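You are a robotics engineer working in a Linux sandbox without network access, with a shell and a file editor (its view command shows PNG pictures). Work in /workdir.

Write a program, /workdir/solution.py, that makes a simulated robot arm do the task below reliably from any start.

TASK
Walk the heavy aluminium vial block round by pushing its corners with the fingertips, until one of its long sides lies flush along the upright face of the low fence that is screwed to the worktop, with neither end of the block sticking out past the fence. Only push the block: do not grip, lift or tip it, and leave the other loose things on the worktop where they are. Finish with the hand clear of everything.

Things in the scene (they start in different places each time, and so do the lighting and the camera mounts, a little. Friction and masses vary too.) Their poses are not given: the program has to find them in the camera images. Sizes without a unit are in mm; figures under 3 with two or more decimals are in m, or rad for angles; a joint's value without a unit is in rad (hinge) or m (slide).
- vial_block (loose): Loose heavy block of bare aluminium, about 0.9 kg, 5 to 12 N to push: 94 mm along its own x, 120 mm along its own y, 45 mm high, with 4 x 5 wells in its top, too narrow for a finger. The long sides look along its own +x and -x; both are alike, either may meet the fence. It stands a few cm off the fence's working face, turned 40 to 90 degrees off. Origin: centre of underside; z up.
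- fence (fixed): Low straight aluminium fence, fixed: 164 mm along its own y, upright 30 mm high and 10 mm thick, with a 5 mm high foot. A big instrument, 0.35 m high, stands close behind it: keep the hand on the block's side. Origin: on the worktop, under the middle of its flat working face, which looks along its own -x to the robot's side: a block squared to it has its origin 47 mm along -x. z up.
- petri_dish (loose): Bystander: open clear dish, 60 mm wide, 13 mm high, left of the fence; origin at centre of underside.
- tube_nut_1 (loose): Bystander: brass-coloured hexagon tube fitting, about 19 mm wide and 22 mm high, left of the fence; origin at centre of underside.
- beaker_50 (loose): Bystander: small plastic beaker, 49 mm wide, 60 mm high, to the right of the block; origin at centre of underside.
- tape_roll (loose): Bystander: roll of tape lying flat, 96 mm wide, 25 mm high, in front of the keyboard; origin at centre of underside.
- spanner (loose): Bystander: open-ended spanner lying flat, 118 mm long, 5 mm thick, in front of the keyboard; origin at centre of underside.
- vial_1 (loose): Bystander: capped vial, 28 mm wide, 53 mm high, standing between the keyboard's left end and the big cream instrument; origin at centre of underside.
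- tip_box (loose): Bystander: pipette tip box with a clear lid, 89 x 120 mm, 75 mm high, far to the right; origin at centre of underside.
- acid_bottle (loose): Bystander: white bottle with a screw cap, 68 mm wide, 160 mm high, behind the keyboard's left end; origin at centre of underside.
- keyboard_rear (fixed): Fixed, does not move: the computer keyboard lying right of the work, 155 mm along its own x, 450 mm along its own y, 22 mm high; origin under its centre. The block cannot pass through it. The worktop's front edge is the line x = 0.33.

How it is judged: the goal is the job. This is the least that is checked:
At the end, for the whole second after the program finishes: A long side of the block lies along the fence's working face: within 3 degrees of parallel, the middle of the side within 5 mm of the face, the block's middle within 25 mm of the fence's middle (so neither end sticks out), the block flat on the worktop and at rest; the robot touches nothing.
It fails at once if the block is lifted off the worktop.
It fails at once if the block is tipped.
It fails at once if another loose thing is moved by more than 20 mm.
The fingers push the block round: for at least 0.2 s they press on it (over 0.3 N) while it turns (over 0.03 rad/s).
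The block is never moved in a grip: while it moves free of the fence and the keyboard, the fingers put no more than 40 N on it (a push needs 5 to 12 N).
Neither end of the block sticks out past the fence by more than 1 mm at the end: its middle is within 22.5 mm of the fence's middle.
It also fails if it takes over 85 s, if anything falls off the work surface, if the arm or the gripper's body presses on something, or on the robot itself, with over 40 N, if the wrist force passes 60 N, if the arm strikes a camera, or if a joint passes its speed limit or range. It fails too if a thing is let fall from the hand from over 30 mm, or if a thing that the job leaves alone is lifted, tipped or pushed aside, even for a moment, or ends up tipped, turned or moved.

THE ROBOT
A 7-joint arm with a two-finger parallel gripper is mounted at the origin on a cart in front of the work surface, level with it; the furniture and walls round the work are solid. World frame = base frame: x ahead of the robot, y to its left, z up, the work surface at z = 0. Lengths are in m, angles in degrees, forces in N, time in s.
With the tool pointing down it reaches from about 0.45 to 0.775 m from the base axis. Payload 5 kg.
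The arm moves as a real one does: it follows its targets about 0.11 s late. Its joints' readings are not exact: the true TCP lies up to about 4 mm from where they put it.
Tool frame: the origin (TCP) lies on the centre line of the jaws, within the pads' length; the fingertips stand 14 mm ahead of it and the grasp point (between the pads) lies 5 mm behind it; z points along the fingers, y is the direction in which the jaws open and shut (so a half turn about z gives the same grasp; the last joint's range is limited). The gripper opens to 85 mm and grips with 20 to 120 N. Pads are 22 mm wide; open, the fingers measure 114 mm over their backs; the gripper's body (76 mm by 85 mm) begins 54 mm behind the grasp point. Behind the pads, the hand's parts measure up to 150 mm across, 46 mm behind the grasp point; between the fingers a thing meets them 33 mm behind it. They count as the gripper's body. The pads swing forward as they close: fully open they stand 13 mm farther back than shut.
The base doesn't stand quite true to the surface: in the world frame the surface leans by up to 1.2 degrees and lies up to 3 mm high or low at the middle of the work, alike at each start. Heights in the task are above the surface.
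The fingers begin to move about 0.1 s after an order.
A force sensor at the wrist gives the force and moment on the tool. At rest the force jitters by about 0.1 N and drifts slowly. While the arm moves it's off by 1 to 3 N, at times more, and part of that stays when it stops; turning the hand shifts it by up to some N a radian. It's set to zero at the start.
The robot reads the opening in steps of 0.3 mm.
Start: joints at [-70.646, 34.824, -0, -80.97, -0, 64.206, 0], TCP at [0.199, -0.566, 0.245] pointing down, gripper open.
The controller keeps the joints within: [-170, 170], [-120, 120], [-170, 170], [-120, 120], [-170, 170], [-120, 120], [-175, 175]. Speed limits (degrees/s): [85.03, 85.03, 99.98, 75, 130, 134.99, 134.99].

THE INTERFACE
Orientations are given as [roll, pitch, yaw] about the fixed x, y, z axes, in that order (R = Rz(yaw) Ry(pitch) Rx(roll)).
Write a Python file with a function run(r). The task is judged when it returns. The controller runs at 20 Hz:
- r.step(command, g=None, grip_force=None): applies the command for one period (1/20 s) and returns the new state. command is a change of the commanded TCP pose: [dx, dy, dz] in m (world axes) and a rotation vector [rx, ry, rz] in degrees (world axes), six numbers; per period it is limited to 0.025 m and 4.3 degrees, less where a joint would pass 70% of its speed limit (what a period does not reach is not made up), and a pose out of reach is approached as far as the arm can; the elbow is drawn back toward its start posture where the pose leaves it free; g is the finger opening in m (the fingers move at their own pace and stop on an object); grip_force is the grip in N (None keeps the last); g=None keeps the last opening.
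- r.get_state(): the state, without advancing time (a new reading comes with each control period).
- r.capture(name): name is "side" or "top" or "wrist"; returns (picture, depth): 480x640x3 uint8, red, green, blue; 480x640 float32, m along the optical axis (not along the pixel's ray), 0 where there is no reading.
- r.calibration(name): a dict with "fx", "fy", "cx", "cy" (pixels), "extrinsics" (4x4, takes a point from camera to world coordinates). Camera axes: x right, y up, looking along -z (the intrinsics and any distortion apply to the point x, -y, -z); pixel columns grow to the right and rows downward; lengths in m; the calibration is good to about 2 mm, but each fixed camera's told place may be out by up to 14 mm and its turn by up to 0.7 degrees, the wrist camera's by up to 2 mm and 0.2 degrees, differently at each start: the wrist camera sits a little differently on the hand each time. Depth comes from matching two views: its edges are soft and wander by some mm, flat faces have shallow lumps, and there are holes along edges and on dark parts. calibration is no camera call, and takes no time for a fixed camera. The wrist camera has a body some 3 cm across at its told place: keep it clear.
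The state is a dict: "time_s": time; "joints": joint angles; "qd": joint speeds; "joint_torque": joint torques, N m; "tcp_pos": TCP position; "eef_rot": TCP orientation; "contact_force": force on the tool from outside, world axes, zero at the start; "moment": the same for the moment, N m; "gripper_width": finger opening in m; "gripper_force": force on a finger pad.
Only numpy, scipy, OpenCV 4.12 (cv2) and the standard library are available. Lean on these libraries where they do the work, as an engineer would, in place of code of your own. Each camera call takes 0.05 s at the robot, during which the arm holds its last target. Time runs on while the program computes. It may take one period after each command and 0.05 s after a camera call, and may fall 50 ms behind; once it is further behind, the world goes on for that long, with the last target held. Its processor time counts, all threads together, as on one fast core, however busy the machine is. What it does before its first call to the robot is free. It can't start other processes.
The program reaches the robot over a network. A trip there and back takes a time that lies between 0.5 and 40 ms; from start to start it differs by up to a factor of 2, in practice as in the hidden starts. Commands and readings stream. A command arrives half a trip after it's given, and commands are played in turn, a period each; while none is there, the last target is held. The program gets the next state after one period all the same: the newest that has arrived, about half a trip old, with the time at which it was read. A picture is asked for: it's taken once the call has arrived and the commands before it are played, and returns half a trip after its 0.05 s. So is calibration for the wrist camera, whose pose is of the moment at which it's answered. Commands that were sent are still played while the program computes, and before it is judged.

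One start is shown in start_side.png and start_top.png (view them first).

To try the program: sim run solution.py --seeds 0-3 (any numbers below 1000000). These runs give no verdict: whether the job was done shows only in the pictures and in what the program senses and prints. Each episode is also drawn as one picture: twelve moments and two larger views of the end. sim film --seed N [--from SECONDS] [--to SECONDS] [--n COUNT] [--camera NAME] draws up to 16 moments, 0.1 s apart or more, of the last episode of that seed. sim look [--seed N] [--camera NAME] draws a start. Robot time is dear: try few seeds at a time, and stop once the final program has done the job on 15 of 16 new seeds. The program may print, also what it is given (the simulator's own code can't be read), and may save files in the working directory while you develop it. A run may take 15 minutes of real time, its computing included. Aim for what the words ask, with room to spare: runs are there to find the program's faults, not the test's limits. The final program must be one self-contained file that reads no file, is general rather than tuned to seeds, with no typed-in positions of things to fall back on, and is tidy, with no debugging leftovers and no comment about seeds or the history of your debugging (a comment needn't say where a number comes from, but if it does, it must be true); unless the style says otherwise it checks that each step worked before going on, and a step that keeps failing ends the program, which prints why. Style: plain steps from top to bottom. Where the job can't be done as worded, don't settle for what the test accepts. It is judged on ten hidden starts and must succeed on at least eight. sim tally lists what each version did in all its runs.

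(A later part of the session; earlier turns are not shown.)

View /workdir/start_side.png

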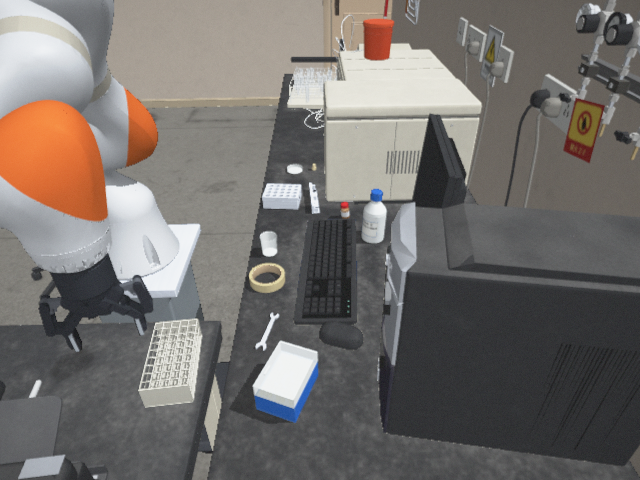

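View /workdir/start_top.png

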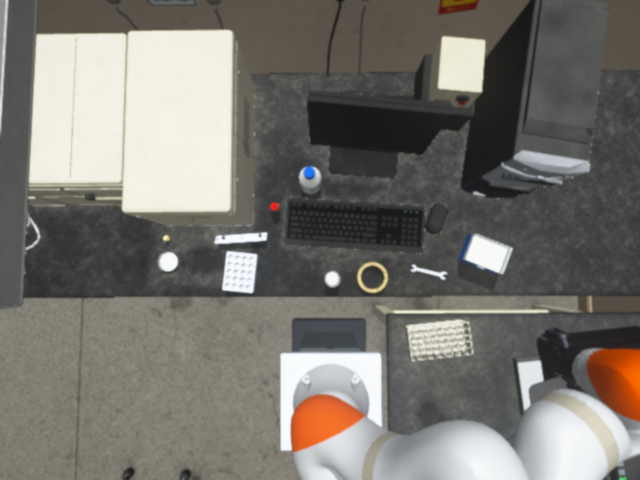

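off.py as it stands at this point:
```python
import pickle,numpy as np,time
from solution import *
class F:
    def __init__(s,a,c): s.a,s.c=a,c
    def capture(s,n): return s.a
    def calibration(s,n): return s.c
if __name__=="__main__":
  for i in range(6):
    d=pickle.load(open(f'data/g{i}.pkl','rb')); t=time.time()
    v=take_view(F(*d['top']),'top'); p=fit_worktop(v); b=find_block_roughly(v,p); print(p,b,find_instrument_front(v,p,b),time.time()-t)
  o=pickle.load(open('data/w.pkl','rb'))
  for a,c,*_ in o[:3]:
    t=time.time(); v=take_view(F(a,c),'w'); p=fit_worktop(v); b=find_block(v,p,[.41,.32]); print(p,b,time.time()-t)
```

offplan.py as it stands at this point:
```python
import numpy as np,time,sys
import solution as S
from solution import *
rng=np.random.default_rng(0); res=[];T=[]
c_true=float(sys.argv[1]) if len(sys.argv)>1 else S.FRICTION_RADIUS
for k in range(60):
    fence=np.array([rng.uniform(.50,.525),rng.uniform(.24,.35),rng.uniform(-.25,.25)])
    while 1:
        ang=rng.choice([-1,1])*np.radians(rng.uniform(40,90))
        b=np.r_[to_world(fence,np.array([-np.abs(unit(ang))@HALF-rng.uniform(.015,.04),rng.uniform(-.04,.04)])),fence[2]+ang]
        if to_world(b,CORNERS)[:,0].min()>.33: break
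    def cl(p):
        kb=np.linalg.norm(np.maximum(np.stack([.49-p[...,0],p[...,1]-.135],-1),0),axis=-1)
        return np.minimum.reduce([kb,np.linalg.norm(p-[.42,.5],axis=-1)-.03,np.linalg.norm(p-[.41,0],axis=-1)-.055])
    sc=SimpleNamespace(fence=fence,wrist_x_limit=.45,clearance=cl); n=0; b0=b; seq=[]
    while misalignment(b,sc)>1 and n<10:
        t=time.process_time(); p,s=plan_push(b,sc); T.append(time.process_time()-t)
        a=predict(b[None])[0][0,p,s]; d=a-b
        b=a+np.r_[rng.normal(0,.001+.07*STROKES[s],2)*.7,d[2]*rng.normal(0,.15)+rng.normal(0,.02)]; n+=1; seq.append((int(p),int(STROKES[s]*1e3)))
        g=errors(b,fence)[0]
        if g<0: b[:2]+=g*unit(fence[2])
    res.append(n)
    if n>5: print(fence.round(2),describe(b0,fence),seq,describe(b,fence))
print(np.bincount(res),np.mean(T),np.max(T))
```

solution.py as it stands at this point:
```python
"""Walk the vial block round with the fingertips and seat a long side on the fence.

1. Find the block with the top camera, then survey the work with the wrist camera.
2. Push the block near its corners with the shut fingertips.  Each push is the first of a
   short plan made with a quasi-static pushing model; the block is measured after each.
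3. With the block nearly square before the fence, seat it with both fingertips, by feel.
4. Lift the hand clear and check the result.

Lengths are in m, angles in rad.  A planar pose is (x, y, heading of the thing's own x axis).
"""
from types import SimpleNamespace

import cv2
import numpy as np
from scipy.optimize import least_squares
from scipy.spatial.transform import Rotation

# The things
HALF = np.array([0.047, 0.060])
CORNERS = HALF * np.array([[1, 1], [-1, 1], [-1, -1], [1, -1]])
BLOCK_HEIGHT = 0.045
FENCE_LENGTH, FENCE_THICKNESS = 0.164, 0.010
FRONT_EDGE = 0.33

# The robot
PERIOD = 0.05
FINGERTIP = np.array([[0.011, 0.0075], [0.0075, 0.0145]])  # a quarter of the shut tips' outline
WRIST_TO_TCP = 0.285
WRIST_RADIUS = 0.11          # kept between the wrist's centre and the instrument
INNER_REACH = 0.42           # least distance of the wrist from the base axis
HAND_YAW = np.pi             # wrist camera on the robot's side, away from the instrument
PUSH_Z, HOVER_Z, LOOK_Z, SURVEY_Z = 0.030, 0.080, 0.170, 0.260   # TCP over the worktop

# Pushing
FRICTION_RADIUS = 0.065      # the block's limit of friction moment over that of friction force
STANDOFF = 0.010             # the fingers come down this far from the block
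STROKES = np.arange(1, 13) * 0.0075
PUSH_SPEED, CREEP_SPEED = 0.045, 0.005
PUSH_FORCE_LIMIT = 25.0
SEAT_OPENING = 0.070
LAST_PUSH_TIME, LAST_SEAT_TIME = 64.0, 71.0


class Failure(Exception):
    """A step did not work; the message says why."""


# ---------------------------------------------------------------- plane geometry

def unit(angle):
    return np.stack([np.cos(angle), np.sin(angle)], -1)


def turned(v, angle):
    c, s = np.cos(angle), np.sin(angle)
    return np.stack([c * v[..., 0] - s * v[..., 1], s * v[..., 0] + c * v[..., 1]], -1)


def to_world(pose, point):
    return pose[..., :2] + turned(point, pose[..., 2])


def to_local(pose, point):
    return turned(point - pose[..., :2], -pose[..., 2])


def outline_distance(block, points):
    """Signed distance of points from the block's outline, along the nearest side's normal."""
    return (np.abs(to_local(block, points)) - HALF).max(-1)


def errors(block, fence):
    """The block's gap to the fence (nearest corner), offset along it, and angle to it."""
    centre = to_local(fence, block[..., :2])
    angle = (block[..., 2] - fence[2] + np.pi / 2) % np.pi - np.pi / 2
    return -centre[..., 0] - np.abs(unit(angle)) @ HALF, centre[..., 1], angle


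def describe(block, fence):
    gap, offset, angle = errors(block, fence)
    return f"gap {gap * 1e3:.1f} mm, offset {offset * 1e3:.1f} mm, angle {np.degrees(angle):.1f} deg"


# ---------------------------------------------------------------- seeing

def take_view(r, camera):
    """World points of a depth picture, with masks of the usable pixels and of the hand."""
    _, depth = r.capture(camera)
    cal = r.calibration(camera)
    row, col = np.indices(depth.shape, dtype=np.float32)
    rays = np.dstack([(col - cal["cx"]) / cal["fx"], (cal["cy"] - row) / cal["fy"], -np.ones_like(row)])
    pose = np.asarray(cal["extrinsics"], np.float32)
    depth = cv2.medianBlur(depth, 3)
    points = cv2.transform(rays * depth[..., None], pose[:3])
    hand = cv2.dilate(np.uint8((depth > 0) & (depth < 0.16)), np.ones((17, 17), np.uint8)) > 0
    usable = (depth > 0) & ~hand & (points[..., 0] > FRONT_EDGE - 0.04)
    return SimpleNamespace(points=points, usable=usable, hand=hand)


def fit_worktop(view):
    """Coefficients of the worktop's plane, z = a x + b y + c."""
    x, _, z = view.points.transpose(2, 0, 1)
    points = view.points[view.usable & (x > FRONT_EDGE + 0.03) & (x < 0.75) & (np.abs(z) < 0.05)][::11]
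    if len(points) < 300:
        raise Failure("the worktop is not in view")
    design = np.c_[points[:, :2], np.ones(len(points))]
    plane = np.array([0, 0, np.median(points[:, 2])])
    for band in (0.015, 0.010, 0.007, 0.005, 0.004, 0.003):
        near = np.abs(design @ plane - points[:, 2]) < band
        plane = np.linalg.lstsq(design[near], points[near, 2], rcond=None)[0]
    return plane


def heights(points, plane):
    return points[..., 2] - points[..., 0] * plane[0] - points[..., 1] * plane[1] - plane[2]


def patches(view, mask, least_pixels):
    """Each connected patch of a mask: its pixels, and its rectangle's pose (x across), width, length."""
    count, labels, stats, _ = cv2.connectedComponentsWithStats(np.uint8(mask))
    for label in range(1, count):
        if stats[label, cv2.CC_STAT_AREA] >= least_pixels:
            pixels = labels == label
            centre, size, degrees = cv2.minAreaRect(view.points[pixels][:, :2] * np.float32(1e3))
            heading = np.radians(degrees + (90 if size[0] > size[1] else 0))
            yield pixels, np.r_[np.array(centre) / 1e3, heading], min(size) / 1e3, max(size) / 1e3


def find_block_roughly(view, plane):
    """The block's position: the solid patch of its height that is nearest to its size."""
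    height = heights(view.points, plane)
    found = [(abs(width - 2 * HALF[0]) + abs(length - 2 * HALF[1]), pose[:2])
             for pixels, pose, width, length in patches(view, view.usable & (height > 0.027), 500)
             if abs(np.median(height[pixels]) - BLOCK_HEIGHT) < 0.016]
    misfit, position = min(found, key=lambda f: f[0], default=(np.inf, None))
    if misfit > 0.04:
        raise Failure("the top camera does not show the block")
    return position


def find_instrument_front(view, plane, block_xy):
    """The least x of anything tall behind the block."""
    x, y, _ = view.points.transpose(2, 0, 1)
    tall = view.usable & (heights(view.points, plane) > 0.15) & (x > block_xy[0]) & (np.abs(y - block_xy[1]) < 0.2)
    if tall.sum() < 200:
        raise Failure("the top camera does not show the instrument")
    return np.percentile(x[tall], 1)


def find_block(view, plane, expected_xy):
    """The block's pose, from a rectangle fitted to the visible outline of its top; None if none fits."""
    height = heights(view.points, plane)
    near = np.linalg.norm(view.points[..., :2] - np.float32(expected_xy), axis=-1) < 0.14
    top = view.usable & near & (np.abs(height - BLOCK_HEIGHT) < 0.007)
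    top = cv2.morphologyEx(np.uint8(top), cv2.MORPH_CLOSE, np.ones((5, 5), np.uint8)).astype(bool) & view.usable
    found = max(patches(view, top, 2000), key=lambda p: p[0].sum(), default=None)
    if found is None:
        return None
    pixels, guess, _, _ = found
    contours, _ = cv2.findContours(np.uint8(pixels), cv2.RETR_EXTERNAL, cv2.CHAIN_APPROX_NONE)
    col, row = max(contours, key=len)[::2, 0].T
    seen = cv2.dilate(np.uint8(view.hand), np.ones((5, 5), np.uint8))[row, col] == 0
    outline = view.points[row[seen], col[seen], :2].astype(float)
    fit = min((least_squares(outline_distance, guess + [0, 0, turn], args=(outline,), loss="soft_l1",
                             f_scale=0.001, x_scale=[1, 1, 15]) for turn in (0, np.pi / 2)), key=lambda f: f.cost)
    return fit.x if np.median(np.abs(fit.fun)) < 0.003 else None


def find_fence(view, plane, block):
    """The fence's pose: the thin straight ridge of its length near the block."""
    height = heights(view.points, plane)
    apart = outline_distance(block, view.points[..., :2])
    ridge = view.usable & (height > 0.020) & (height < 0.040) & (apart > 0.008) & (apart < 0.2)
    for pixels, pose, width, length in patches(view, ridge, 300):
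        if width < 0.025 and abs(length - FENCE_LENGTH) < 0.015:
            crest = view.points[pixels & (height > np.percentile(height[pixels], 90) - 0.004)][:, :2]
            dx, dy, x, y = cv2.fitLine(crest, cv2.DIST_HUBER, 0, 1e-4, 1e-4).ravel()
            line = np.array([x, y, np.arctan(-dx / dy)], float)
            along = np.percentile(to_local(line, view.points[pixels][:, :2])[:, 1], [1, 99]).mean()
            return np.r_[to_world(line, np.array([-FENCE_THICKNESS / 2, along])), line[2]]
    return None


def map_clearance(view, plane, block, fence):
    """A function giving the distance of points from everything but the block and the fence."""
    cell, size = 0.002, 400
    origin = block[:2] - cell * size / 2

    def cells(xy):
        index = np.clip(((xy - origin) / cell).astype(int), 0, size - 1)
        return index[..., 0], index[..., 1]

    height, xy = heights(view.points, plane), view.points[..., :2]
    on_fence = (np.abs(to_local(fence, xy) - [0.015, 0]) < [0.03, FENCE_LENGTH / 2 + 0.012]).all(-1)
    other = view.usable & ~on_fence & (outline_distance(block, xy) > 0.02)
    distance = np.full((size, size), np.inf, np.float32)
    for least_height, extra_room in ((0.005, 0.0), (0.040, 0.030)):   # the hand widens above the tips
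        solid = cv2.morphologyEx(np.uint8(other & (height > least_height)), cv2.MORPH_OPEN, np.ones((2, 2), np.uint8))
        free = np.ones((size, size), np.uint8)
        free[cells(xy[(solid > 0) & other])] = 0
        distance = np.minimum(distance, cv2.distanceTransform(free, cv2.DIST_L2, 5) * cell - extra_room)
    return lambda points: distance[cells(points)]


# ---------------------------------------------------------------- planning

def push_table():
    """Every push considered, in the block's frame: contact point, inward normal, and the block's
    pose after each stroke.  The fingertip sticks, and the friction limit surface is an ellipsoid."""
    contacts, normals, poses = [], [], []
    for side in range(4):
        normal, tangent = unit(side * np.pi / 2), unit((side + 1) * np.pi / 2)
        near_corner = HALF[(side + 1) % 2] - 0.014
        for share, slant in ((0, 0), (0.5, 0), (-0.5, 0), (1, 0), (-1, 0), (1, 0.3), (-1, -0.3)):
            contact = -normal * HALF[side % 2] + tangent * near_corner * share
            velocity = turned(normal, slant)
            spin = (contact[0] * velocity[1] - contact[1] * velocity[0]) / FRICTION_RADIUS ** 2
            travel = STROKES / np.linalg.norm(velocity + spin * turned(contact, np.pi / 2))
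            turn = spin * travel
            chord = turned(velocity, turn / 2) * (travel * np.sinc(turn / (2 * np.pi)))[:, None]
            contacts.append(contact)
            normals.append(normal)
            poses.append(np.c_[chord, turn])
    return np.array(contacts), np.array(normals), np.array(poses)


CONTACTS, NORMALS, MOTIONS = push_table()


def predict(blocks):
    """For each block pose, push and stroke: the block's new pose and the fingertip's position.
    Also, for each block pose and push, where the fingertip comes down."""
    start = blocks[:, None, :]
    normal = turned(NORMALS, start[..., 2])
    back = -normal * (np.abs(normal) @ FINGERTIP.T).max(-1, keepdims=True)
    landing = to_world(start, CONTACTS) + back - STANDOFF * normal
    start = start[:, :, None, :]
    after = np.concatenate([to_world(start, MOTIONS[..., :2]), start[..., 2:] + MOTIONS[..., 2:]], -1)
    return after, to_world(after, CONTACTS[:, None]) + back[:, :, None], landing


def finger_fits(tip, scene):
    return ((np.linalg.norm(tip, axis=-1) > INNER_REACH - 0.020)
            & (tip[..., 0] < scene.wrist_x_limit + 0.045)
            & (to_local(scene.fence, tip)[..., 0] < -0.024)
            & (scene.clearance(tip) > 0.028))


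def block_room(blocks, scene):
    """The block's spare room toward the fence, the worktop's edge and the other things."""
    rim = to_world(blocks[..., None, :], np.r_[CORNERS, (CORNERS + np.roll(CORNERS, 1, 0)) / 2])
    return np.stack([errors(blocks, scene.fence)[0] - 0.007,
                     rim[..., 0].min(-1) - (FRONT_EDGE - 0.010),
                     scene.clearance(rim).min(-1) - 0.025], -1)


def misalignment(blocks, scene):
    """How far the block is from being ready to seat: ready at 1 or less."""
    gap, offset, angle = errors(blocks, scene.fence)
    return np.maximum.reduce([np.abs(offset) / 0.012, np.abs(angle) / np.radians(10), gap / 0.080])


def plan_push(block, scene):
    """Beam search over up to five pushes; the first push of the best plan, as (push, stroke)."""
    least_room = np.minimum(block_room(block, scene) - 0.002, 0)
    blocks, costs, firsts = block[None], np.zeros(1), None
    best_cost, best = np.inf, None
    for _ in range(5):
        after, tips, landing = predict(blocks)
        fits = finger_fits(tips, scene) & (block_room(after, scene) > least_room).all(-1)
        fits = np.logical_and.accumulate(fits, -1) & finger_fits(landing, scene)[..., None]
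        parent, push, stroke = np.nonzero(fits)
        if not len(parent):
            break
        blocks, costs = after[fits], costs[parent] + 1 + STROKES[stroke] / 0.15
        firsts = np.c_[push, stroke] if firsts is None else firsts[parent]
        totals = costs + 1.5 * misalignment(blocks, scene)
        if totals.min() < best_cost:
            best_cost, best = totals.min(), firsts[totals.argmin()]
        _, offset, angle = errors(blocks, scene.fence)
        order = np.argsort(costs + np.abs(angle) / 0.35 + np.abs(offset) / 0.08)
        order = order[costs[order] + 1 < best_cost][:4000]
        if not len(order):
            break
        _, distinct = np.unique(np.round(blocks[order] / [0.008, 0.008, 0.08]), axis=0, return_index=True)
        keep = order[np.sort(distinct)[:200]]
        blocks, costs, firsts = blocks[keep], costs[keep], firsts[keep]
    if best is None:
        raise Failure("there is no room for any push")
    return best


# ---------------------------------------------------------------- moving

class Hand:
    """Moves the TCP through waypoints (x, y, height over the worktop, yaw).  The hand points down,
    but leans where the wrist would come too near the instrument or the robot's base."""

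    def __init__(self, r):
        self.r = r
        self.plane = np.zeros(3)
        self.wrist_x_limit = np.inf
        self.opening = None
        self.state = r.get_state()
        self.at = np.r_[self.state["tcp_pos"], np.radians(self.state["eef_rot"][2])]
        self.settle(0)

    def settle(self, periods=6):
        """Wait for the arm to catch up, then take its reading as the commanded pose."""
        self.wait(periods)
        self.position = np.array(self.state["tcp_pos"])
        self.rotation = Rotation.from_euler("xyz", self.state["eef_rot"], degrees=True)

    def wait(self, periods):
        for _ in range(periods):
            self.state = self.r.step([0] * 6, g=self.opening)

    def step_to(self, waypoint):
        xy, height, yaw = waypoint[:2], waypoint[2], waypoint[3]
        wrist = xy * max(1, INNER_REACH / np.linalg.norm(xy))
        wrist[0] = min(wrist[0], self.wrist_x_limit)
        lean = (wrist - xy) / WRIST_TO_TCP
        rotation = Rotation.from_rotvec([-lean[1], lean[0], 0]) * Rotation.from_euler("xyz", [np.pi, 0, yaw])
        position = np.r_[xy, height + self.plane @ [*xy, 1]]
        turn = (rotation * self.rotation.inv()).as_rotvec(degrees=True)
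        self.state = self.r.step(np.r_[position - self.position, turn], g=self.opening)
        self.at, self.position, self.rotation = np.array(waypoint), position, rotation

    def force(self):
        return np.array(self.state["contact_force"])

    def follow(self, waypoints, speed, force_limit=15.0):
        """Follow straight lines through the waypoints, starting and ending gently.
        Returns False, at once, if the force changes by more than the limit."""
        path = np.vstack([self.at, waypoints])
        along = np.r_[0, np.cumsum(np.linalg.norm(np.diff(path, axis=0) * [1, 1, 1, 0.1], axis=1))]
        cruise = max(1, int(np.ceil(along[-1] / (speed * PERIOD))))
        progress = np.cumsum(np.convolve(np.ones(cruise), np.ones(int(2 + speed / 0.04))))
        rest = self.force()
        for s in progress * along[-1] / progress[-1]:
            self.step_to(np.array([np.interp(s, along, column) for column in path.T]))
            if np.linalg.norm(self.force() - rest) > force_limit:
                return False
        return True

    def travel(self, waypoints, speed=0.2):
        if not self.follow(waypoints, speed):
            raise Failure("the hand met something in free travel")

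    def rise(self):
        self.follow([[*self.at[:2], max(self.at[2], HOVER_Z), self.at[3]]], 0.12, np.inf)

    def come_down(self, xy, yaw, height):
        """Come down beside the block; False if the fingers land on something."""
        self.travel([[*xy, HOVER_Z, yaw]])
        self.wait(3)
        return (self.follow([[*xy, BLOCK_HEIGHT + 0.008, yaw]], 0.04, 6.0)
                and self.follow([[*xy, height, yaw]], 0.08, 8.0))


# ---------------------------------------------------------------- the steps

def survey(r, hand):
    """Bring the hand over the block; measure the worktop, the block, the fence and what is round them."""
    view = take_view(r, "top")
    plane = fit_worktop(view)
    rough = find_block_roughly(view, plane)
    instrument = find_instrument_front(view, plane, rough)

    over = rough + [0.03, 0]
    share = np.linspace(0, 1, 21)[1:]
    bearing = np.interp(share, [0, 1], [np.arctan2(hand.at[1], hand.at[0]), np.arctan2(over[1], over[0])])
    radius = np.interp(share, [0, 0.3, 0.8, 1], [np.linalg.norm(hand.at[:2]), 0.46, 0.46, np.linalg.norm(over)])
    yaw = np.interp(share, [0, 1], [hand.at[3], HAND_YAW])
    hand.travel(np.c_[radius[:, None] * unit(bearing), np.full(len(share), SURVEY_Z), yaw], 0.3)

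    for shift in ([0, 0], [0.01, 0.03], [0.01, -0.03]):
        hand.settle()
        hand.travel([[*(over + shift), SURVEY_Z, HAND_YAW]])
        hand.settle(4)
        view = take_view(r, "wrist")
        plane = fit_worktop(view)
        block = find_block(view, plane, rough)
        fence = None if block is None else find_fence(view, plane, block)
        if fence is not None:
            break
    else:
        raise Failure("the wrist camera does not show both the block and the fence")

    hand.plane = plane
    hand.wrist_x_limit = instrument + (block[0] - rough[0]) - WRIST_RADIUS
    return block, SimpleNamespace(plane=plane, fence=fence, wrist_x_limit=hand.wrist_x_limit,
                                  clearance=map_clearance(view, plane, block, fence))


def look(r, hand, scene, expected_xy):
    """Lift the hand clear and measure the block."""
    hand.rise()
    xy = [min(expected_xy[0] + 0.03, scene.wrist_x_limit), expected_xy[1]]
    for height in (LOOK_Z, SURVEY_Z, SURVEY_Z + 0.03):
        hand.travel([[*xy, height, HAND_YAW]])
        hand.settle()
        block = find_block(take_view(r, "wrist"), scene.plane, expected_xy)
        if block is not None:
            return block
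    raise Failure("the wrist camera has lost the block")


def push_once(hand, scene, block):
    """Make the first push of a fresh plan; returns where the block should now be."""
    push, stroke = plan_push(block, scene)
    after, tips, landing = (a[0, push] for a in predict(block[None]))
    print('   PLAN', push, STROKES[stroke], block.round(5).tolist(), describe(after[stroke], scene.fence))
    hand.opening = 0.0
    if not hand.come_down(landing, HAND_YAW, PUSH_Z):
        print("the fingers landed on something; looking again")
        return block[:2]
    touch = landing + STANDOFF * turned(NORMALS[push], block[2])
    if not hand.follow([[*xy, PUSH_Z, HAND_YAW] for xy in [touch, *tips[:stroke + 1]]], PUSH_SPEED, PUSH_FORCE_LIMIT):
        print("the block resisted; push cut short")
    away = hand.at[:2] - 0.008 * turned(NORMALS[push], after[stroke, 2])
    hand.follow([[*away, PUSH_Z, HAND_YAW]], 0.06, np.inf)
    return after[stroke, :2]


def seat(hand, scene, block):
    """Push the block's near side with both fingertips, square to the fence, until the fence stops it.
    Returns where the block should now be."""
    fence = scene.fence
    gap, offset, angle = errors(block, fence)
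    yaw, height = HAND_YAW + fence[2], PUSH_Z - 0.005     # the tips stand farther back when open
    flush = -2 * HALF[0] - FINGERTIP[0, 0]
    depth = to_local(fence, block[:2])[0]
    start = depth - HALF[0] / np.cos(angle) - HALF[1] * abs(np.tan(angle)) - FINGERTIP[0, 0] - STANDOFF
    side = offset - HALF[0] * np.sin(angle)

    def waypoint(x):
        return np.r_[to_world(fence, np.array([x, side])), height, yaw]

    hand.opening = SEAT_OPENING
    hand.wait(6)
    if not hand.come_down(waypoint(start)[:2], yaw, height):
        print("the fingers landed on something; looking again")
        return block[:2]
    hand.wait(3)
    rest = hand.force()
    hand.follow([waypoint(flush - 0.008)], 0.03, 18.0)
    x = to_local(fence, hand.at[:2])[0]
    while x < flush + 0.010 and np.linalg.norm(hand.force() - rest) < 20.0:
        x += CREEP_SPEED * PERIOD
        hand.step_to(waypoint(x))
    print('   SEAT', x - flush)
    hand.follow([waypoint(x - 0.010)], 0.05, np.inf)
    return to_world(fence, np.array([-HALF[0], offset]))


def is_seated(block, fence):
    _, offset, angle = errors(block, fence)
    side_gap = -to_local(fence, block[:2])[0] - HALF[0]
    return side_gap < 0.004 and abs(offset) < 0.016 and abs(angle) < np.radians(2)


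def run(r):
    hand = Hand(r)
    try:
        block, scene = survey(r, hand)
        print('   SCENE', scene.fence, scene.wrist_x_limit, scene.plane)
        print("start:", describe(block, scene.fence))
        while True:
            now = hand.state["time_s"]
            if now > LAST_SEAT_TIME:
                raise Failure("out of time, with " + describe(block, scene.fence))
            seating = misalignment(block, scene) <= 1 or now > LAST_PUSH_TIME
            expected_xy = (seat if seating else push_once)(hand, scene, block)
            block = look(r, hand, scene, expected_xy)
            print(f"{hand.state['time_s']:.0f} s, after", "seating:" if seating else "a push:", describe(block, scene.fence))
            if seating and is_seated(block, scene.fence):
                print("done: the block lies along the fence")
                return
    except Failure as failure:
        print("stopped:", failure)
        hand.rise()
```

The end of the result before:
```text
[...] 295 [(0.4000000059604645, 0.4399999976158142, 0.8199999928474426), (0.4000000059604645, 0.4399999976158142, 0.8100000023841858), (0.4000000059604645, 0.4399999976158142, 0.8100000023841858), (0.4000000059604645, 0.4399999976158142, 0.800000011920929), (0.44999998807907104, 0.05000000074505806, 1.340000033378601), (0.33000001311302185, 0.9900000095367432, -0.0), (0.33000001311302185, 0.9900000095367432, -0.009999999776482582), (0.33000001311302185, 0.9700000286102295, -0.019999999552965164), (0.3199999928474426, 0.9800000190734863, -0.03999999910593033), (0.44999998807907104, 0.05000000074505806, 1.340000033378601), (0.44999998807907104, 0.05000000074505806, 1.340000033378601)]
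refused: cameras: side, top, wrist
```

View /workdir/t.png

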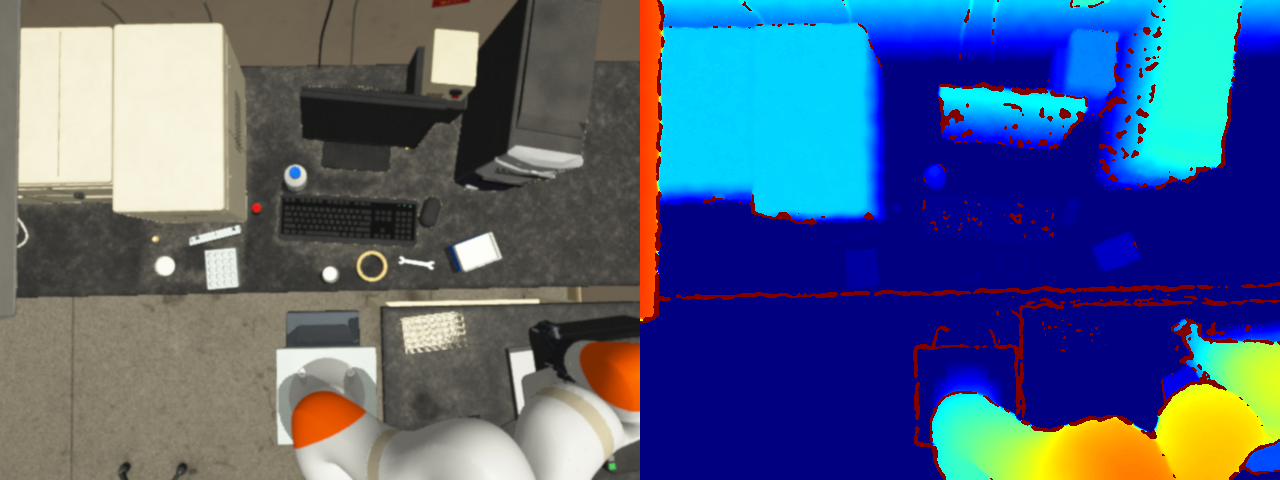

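```bash
cd /workdir; python3 - <<'E'
s=open('solution.py').read()
s=s.replace('''    tall = view.usable & (heights(view.points, plane) > 0.15) & (x > block_xy[0]) & (np.abs(y - block_xy[1]) < 0.2)
''','''    height = heights(view.points, plane)
    tall = view.usable & (height > 0.15) & (height < 0.40) & (x > block_xy[0]) & (np.abs(y - block_xy[1]) < 0.2)
''').replace('"""The least x of anything tall behind the block."""','"""The least x of anything at the wrist\'s height behind the block."""')
open('solution.py','w').write(s)
E
python3 off.py | head -6
cat > devtail.py <<'E'

_run=run
def run(r):
    import pickle,os,time
    log=[]; caps=[]
    class W:
        def step(s,*a,**k):
            st=r.step(*a,**k); log.append(st); return st
        def capture(s,n):
            c=r.capture(n); caps.append([n,c,None]); return c
        def calibration(s,n):
            c=r.calibration(n); caps[-1][2]=c; return c
        def get_state(s): return r.get_state()
    try: _run(W())
    finally:
        n='logs/%d_%d.pkl'%(time.time(),int(caps[0][2]['extrinsics'][0,3]*1e6)); print(n)
        pickle.dump((log,caps),open(n,'wb'))
E
mkdir -p logs; cat solution.py devtail.py > dev.py; sim run dev.py --seeds 1-2
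```

```text
[-0.00612757 -0.01090896  0.01077432] [0.43535724 0.3307908 ] 0.57168794 0.029770612716674805
[-0.0064173  -0.02016599  0.01388251] [0.40218985 0.25005057] 0.56092286 0.025449275970458984
[-0.00479456 -0.00276868 -0.0064484 ] [0.40274582 0.34158069] 0.55135196 0.02275538444519043
[-0.00141912 -0.00743758  0.01161377] [0.42638773 0.31480057] 0.5707378 0.021101951599121094
[-0.00838597 -0.00998131 -0.00706386] [0.41431848 0.31428143] 0.55591613 0.021448373794555664
[-0.00489244 -0.01147081  0.00052723] [0.41402045 0.33175262] 0.56342757 0.023862123489379883
seed 1: ran (34.71 s, 0.29 s of it while the program computed)
  peaks (forces smoothed over 0.04 s; joint_speed as a share of its limit): {'wrist_N': 23.1, 'joint_speed': 0.4}
  printed:
       SCENE [0.50630449 0.34188701 0.22782405] 0.4530224401056808 [ 0.00063809 -0.01467474  0.00372487]
    start: gap 28.1 mm, offset -2.2 mm, angle 80.9 deg
       PLAN 17 0.0675 [0.41442, 0.31837, 1.63893] gap 34.8 mm, offset -41.2 mm, angle 54.3 deg
    12 s, after a push: gap 38.2 mm, offset -32.6 mm, angle 45.3 deg
       PLAN 5 0.09 [0.40274, 0.28439, 1.01827] gap 25.1 mm, offset 0.3 mm, angle 7.0 deg
    19 s, after a push: gap 35.4 mm, offset -12.7 mm, angle -5.0 deg
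       PLAN 13 0.0225 [0.42398, 0.30981, 0.13993] gap 32.3 mm, offset 0.2 mm, angle 4.0 deg
    24 s, after a push: gap 34.6 mm, offset -2.7 mm, angle 5.1 deg
       SEAT 0.0034999999999999754
    33 s, after seating: gap -2.3 mm, offset -6.6 mm, angle 0.1 deg
    done: the block lies along the fence
    logs/1799213179_449347.pkl
seed 2: ran (27.64 s, 0.17 s of it while the program computed)
  peaks (forces smoothed over 0.04 s; joint_speed as a share of its limit): {'wrist_N': 21.17, 'joint_speed': 0.39}
  printed:
       SCENE [ 0.50310016  0.27210279 -0.15589078] 0.44959276532366244 [-0.00056745 -0.01233526  0.00061418]
    start: gap 17.0 mm, offset 23.9 mm, angle 45.2 deg
       PLAN 5 0.0525 [0.41524, 0.31015, 0.6334] gap 8.3 mm, offset 46.0 mm, angle 22.9 deg
    12 s, after a push: gap 17.1 mm, offset 37.4 mm, angle 15.6 deg
       PLAN 24 0.0525 [0.4314, 0.32126, 0.11664] gap 24.9 mm, offset -1.3 mm, angle -1.9 deg
    18 s, after a push: gap 26.6 mm, offset 3.4 mm, angle -6.2 deg
       SEAT 0.002249999999999988
    26 s, after seating: gap -2.2 mm, offset 8.9 mm, angle -0.2 deg
    done: the block lies along the fence
    logs/1799213173_442749.pkl
seed 1 drawn, picture: /workdir/pics/film_9_1.png
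seed 2 drawn, picture: /workdir/pics/film_9_2.png
2 run
```

View /workdir/pics/film_9_1.png

```bash
cd /workdir; cat > plot.py <<'E'
import pickle,sys,numpy as np,cv2
rows=[]
for f in sys.argv[1:]:
    log,caps=pickle.load(open(f,'rb'))
    t=np.array([s['time_s'] for s in log]); Fo=np.array([s['contact_force'] for s in log]); z=np.array([s['tcp_pos'][2] for s in log]); g=np.array([s['gripper_force'] for s in log])
    im=np.full((300,1500,3),255,'u1'); X=t/t[-1]*1490
    for v in range(-25,26,5): cv2.line(im,(0,150-v*5),(1500,150-v*5),(200,200,200) if v else (0,0,0))
    for k in range(0,int(t[-1]),5): cv2.putText(im,str(k),(int(k/t[-1]*1490),295),0,.4,(0,0,0))
    for y,c in ((Fo[:,0],(0,0,255)),(Fo[:,1],(0,160,0)),(Fo[:,2],(255,0,0)),(z*100,(0,0,0)),(g,(255,0,255))):
        cv2.polylines(im,[np.c_[X,150-y*5].astype('i4')],False,c)
    rows.append(im)
    ims=[cv2.resize(c[1][0][...,::-1],(300,225)) for c in caps[1:]][-5:]
    rows.append(np.hstack(ims+[np.zeros((225,300,3),'u1')]*(5-len(ims))))
    J=np.array([s['joints'] for s in log]); print(J.min(0).round(),J.max(0).round())
cv2.imwrite('t.png',np.vstack(rows))
E
python3 plot.py logs/*; sim tally
```

View /workdir/t.png

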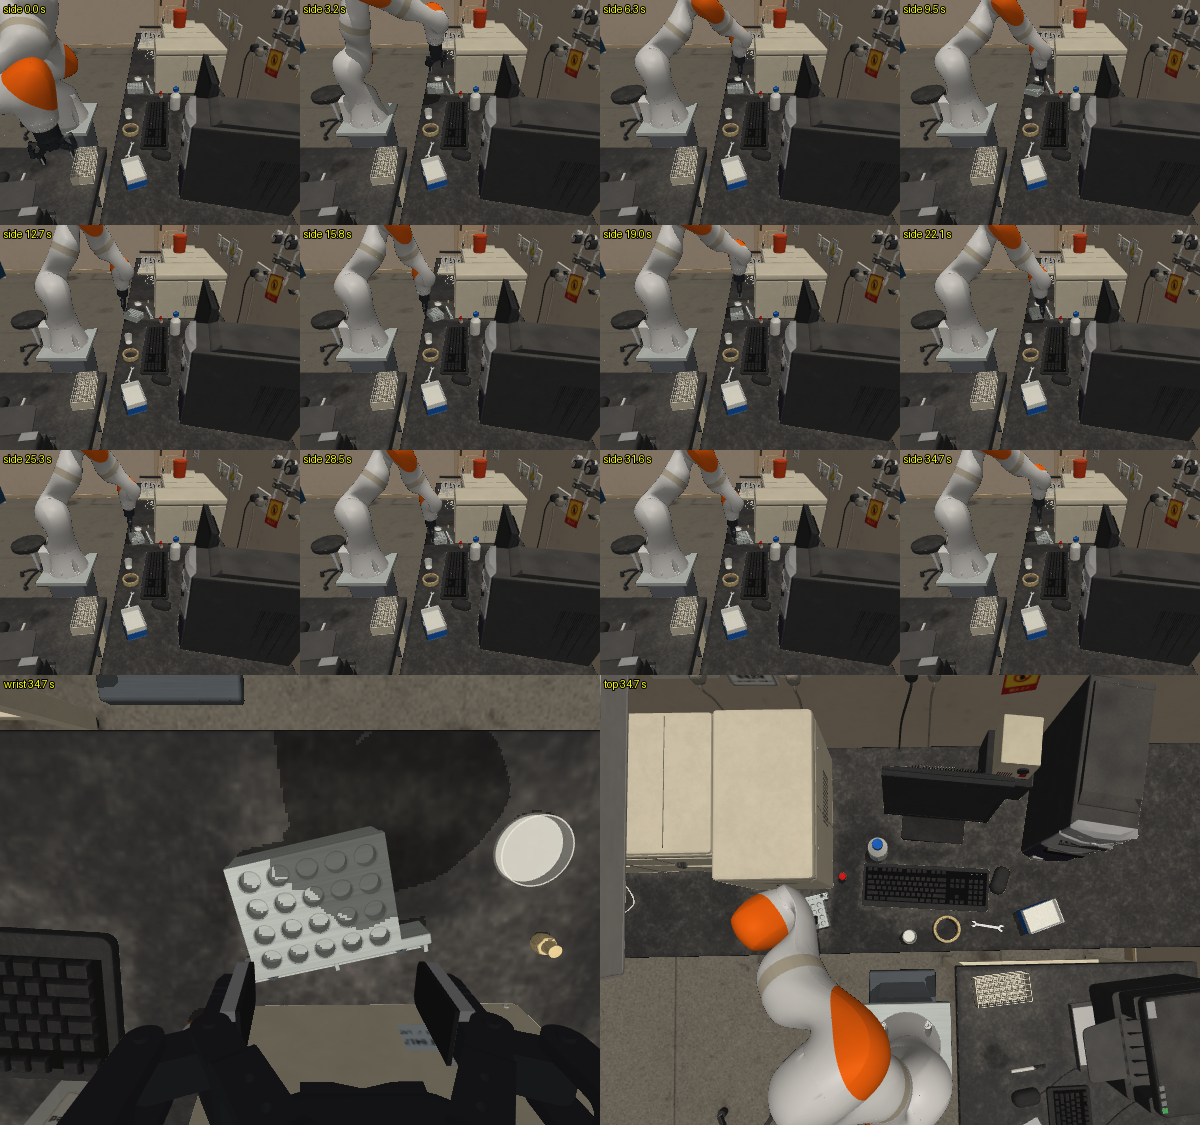

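```text
[ -71.   18.   -1. -114.  -22.   26. -148.] [ 42.  54.  39. -81.   1.  65.  -0.]
[ -71.   18.   -3. -118.  -22.   23. -155.] [ 43.  53.  40. -81.   2.  65.  -0.]
version 1, grab.py: 6 runs, on seeds 0-5; peak wrist force 0 N, highest fall 0 mm, largest shift of a thing to be left alone 0 mm
version 2, grab2.py: 1 runs, on seeds 1; peak wrist force 1 N, highest fall 0 mm, largest shift of a thing to be left alone 0 mm
version 3, dev.py: 2 runs, on seeds 1-2; peak wrist force 23 N, highest fall 0 mm, largest shift of a thing to be left alone 0 mm
The program as it stands hasn't run.
```

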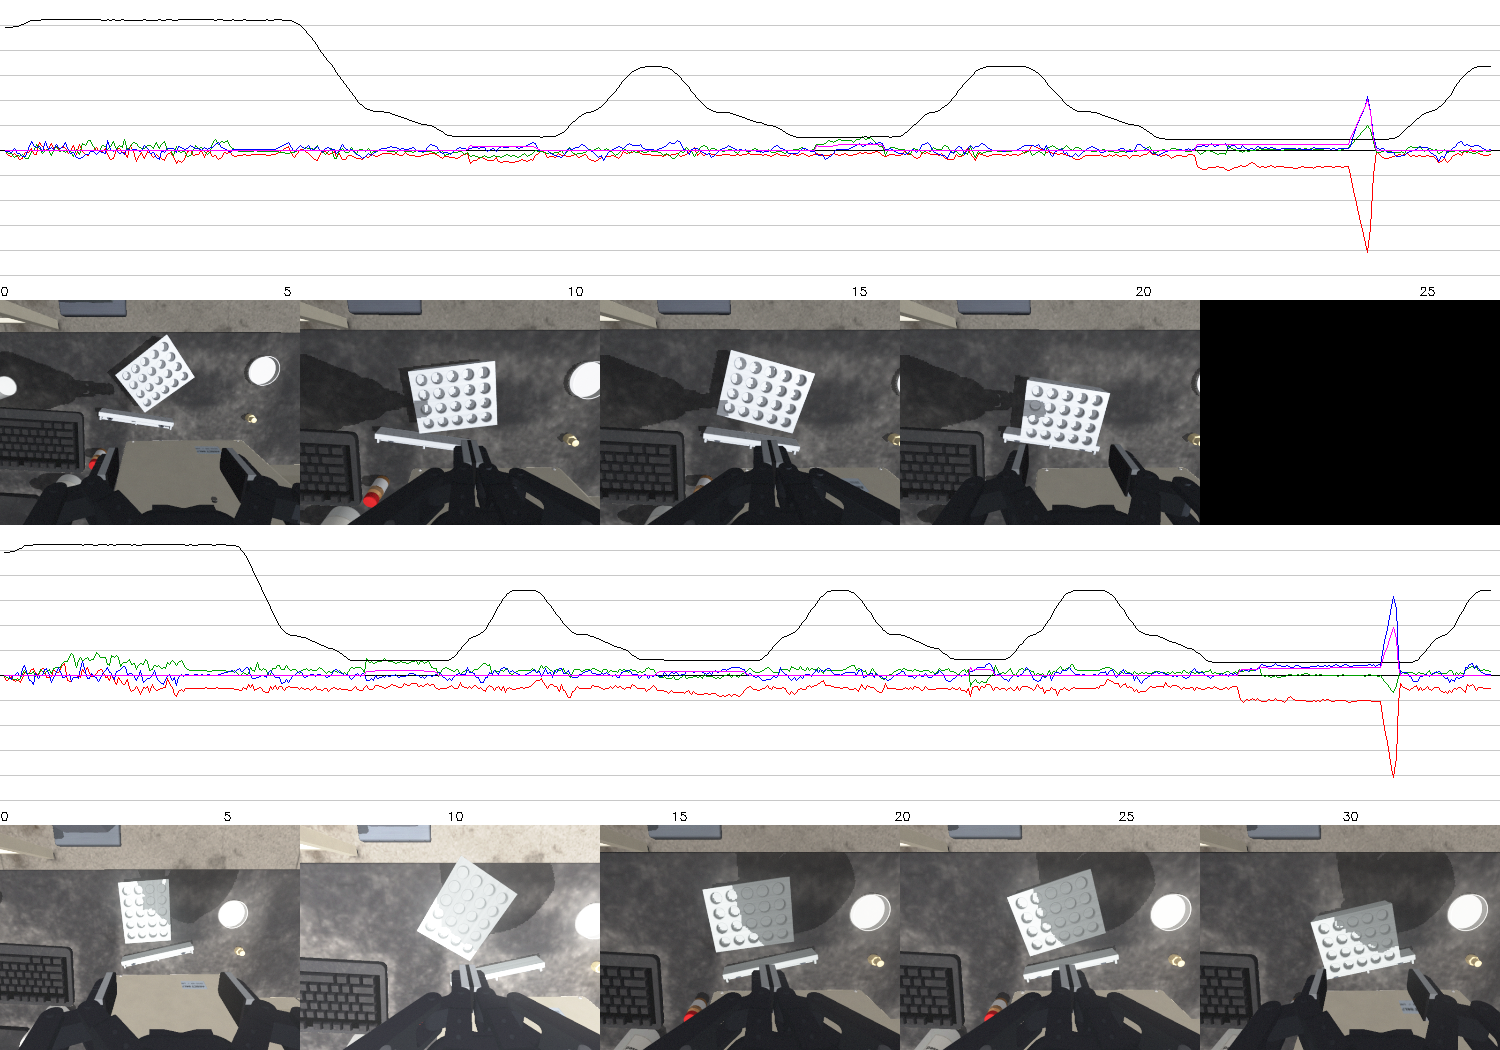

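```bash
cd /workdir; cat > v6.py <<'E'
from off import *
import glob
for f in sorted(glob.glob('logs/*')):
    log,caps=pickle.load(open(f,'rb'))
    v=take_view(F(*caps[0][1:]),'top'); rough=find_block_roughly(v,fit_worktop(v))
    v=take_view(F(*caps[1][1:]),'w'); p=fit_worktop(v); b=find_block(v,p,rough); fe=find_fence(v,p,b)
    H=heights(v.points,p); L=to_local(fe,v.points[...,:2]); m=v.usable&(abs(L[...,1])<.07)&(abs(L[...,0])<.012)
    for h in np.arange(.006,.032,.004):
        k=m&(H>h)&(H<h+.004)
        if k.any(): print(round(h,3),k.sum(),(np.percentile(L[k][:,0],[10,25,50,90])*1e3).round(1))
    k=v.usable&(abs(L[...,0]-.004)<.01)&(abs(L[...,1])<.1)&(H>.02); print(np.percentile(L[k][:,1],[0,1,99,100]))
    cl=map_clearance(v,p,b,fe); g=np.stack(np.meshgrid(np.arange(.62,.28,-.001),np.arange(.65,-.05,-.001),indexing='ij'),-1); c=cl(g)
    im=cv2.applyColorMap(np.clip(c*2000,0,255).astype('u1'),cv2.COLORMAP_JET); im[c<.002]=0; im[outline_distance(b,g)<0]=255
    cv2.imwrite('c_%s.png'%f[-10:-4],im)
cv2.imwrite('t.png',np.vstack([cv2.imread(x) for x in glob.glob('c_*.png')]))
E
python3 v6.py; rm c_*
```

View /workdir/t.png

```text
0.006 185 [0.4 0.7 1.3 2. ]
0.01 167 [0.7 1.  1.3 2.1]
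0.014 181 [0.6 1.  1.3 2.1]
0.018 183 [0.7 0.9 1.4 2.1]
0.022 234 [ 0.8  1.1  1.6 11.5]
0.026 987 [1.7 2.5 4.3 9.4]
0.03 215 [3.9 4.5 5.4 7.4]
[-0.08353114 -0.07940869  0.0794865   0.08366414]
0.006 184 [0.4 0.8 1.2 1.9]
0.01 190 [0.6 1.  1.3 1.9]
0.014 188 [0.3 0.8 1.2 1.9]
0.018 186 [0.3 0.8 1.2 2. ]
0.022 264 [ 0.4  1.   1.4 11.2]
0.026 1069 [1.5 2.4 4.4 8.8]
0.03 65 [3.4 4.3 5.7 8. ]
[-0.08442039 -0.08028248  0.08025549  0.08335926]
```

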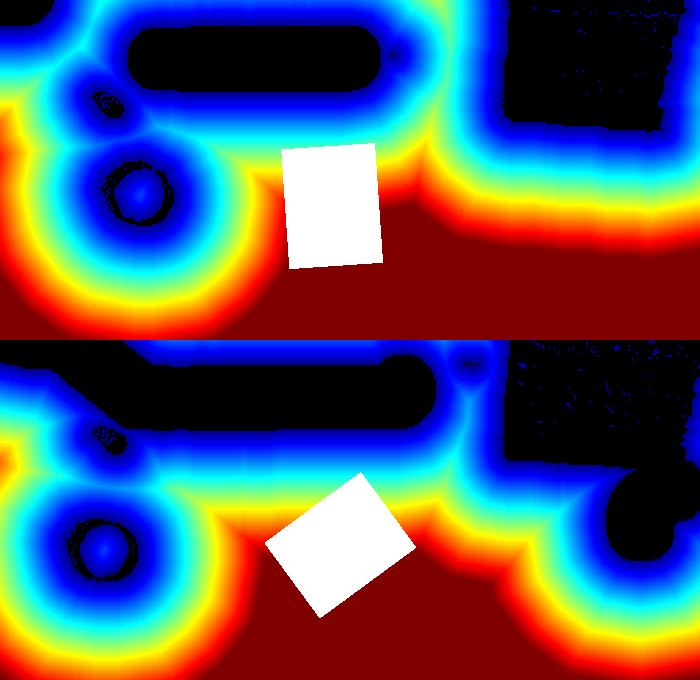

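```bash
cd /workdir; python3 - <<'E'
s=open('solution.py').read()
def rep(a,b):
    global s
    assert s.count(a)==1,a
    s=s.replace(a,b)
rep("FRICTION_RADIUS = 0.065 ","FRICTION_RADIUS = 0.051 ")
rep('''PUSH_FORCE_LIMIT = 25.0
SEAT_OPENING = 0.070
LAST_PUSH_TIME, LAST_SEAT_TIME = 64.0, 71.0
''','''FORCE_LIMIT, SEAT_FORCE = 25.0, 16.0
SEAT_OPENING = 0.070
TRIES = 3
LAST_PUSH_TIME, LAST_SEAT_TIME = 62.0, 71.0   # s; neither is begun later
''')
rep('''            along = np.percentile(to_local(line, view.points[pixels][:, :2])[:, 1], [1, 99]).mean()
            return np.r_[to_world(line, np.array([-FENCE_THICKNESS / 2, along])), line[2]]
''','''            across, along = to_local(line, view.points[..., :2]).transpose(2, 0, 1)
            middle = np.percentile(along[pixels], [1, 99]).mean()
            face = (view.usable & (np.abs(height - 0.016) < 0.006) & (np.abs(along - middle) < FENCE_LENGTH / 2)
                    & (np.abs(across + FENCE_THICKNESS / 2) < 0.006))
            if face.sum() > 50:
                return np.r_[to_world(line, np.array([np.median(across[face]), middle])), line[2]]
''')
rep('''    gap, offset, angle = errors(blocks, scene.fence)
    return np.maximum.reduce([np.abs(offset) / 0.012, np.abs(angle) / np.radians(10), gap / 0.080])
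''','''    gap, _, angle = errors(blocks, scene.fence)
    offset = seated_offset(blocks, scene.fence)
    return np.maximum.reduce([np.abs(offset) / 0.009, np.abs(angle) / np.radians(8), gap / 0.080])
''')
rep('''def misalignment(''','''def seated_offset(block, fence):
    """The offset the block will have once seated: squaring it turns it about its pushed side."""
    _, offset, angle = errors(block, fence)
    return offset - HALF[0] * np.sin(angle)


def misalignment(''')
rep("totals = costs + 1.5 * misalignment(blocks, scene)","totals = costs + 1.2 * misalignment(blocks, scene)")
rep("force_limit=15.0","force_limit=FORCE_LIMIT")
rep("over = rough + [0.03, 0]","over = rough + [0.015, 0]")
i=s.index("def push_once")
s=s[:i]+'''def push_once(hand, scene, block):
    """Make the first push of a fresh plan; returns where the block should now be."""
    push, stroke = plan_push(block, scene)
    after, tips, landing = (a[0, push] for a in predict(block[None]))
    hand.opening = 0.0
    if not hand.come_down(landing, HAND_YAW, PUSH_Z):
        print("the fingers landed on something")
        return block[:2]
    touch = landing + STANDOFF * turned(NORMALS[push], block[2])
    if not hand.follow([[*xy, PUSH_Z, HAND_YAW] for xy in [touch, *tips[:stroke + 1]]], PUSH_SPEED):
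        print("the block resisted; push cut short")
    away = hand.at[:2] - 0.008 * turned(NORMALS[push], after[stroke, 2])
    hand.follow([[*away, PUSH_Z, HAND_YAW]], 0.06, np.inf)
    return after[stroke, :2]


def walk_round(r, hand, scene, block):
    """Push and look until the block is ready to seat, or only the time to seat it is left."""
    misses = 0
    while misalignment(block, scene) > 1 and hand.state["time_s"] < LAST_PUSH_TIME:
        before = block
        block = look(r, hand, scene, push_once(hand, scene, block))
        print("pushed:", describe(block, scene.fence))
        moved = np.abs(outline_distance(block, to_world(before, CORNERS))).max() > 0.0015
        misses = 0 if moved else misses + 1
        if misses == TRIES:
            raise Failure("the pushes do not move the block")
    return block


def seat(r, hand, scene, block):
    """Push the block's near side with both fingertips, square to the fence, until the fence stops it."""
    fence = scene.fence
    gap, _, angle = errors(block, fence)
    if hand.state["time_s"] > LAST_SEAT_TIME or abs(angle) > np.radians(25):
        raise Failure("out of time, with " + describe(block, fence))
    offset = seated_offset(block, fence)
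    yaw, height = HAND_YAW + fence[2], PUSH_Z - 0.005     # the tips stand farther back when open
    flush = -2 * HALF[0] - FINGERTIP[0, 0]
    start = flush - gap - 2 * HALF[1] * abs(np.sin(angle)) - STANDOFF

    def waypoint(x):
        return np.r_[to_world(fence, np.array([x, offset])), height, yaw]

    hand.opening = SEAT_OPENING
    hand.wait(6)
    if not hand.come_down(waypoint(start)[:2], yaw, height):
        print("the fingers landed on something")
        return look(r, hand, scene, block[:2])
    hand.wait(5)
    rest = hand.force()
    hand.follow([waypoint(flush - 0.008)], 0.03, SEAT_FORCE)
    x = to_local(fence, hand.at[:2])[0]
    while x < flush + 0.010 and np.linalg.norm(hand.force() - rest) < SEAT_FORCE:
        x += CREEP_SPEED * PERIOD
        hand.step_to(waypoint(x))
    hand.follow([waypoint(x - 0.010)], 0.05, np.inf)
    return look(r, hand, scene, to_world(fence, np.array([-HALF[0], offset])))


def is_seated(block, fence):
    _, offset, angle = errors(block, fence)
    side_gap = -to_local(fence, block[:2])[0] - HALF[0]
    return side_gap < 0.0025 and abs(offset) < 0.016 and abs(angle) < np.radians(1.5)


def run(r):
    hand = Hand(r)
    try:
        block, scene = survey(r, hand)
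        print("start:", describe(block, scene.fence))
        for _ in range(TRIES):
            block = walk_round(r, hand, scene, block)
            block = seat(r, hand, scene, block)
            print("seated:", describe(block, scene.fence))
            if is_seated(block, scene.fence):
                print("done: the block lies along the fence and the hand is clear")
                return
        raise Failure("the block will not lie flush along the fence")
    except Failure as failure:
        print("stopped:", failure)
        hand.rise()
'''
open('solution.py','w').write(s)
E
python3 offplan.py; cat solution.py devtail.py > dev.py; rm logs/*; sim run dev.py --seeds 3-6
```

```text
[ 0  6 28 21  4  1] 0.055884730479452055 0.18775757800000004
seed 3: ran (26.93 s, 0.17 s of it while the program computed)
  peaks (forces smoothed over 0.04 s; joint_speed as a share of its limit): {'wrist_N': 18.44, 'joint_speed': 0.35}
  printed:
    start: gap 22.3 mm, offset 0.1 mm, angle 56.2 deg
    pushed: gap 7.9 mm, offset -11.3 mm, angle 33.6 deg
    pushed: gap 15.4 mm, offset -0.0 mm, angle 0.5 deg
    seated: gap -0.9 mm, offset -0.5 mm, angle -0.1 deg
    done: the block lies along the fence and the hand is clear
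    logs/1799213307_457047.pkl
seed 4: ran (27.35 s, 0.13 s of it while the program computed)
  peaks (forces smoothed over 0.04 s; joint_speed as a share of its limit): {'wrist_N': 17.88, 'joint_speed': 0.38}
  printed:
    start: gap 17.6 mm, offset -4.2 mm, angle 57.5 deg
    pushed: gap 14.8 mm, offset 15.2 mm, angle 20.4 deg
    pushed: gap 24.6 mm, offset 0.9 mm, angle 2.4 deg
    seated: gap -0.3 mm, offset -0.4 mm, angle -0.1 deg
    done: the block lies along the fence and the hand is clear
    logs/1799213307_453156.pkl
seed 5: ran (21.8 s, 0.14 s of it while the program computed)
  peaks (forces smoothed over 0.04 s; joint_speed as a share of its limit): {'wrist_N': 18.4, 'joint_speed': 0.39}
  printed:
    start: gap 23.7 mm, offset -5.0 mm, angle 44.8 deg
    pushed: gap 17.1 mm, offset 7.5 mm, angle 5.3 deg
    seated: gap -0.3 mm, offset 3.1 mm, angle -0.1 deg
    done: the block lies along the fence and the hand is clear
    logs/1799213302_430189.pkl
seed 6: ran (33.1 s, 0.33 s of it while the program computed)
  peaks (forces smoothed over 0.04 s; joint_speed as a share of its limit): {'wrist_N': 19.86, 'joint_speed': 0.37}
  printed:
    start: gap 18.1 mm, offset 16.5 mm, angle 73.2 deg
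    pushed: gap 19.4 mm, offset 12.4 mm, angle 73.4 deg
    pushed: gap 30.7 mm, offset -10.9 mm, angle 42.4 deg
    pushed: gap 22.3 mm, offset 0.7 mm, angle -1.4 deg
    seated: gap -1.3 mm, offset 2.3 mm, angle 0.3 deg
    done: the block lies along the fence and the hand is clear
    logs/1799213313_434452.pkl
seed 3 drawn, picture: /workdir/pics/film_13_3.png
seed 4 drawn, picture: /workdir/pics/film_13_4.png
seed 5 drawn, picture: /workdir/pics/film_13_5.png
seed 6 drawn, picture: /workdir/pics/film_13_6.png
4 run
```

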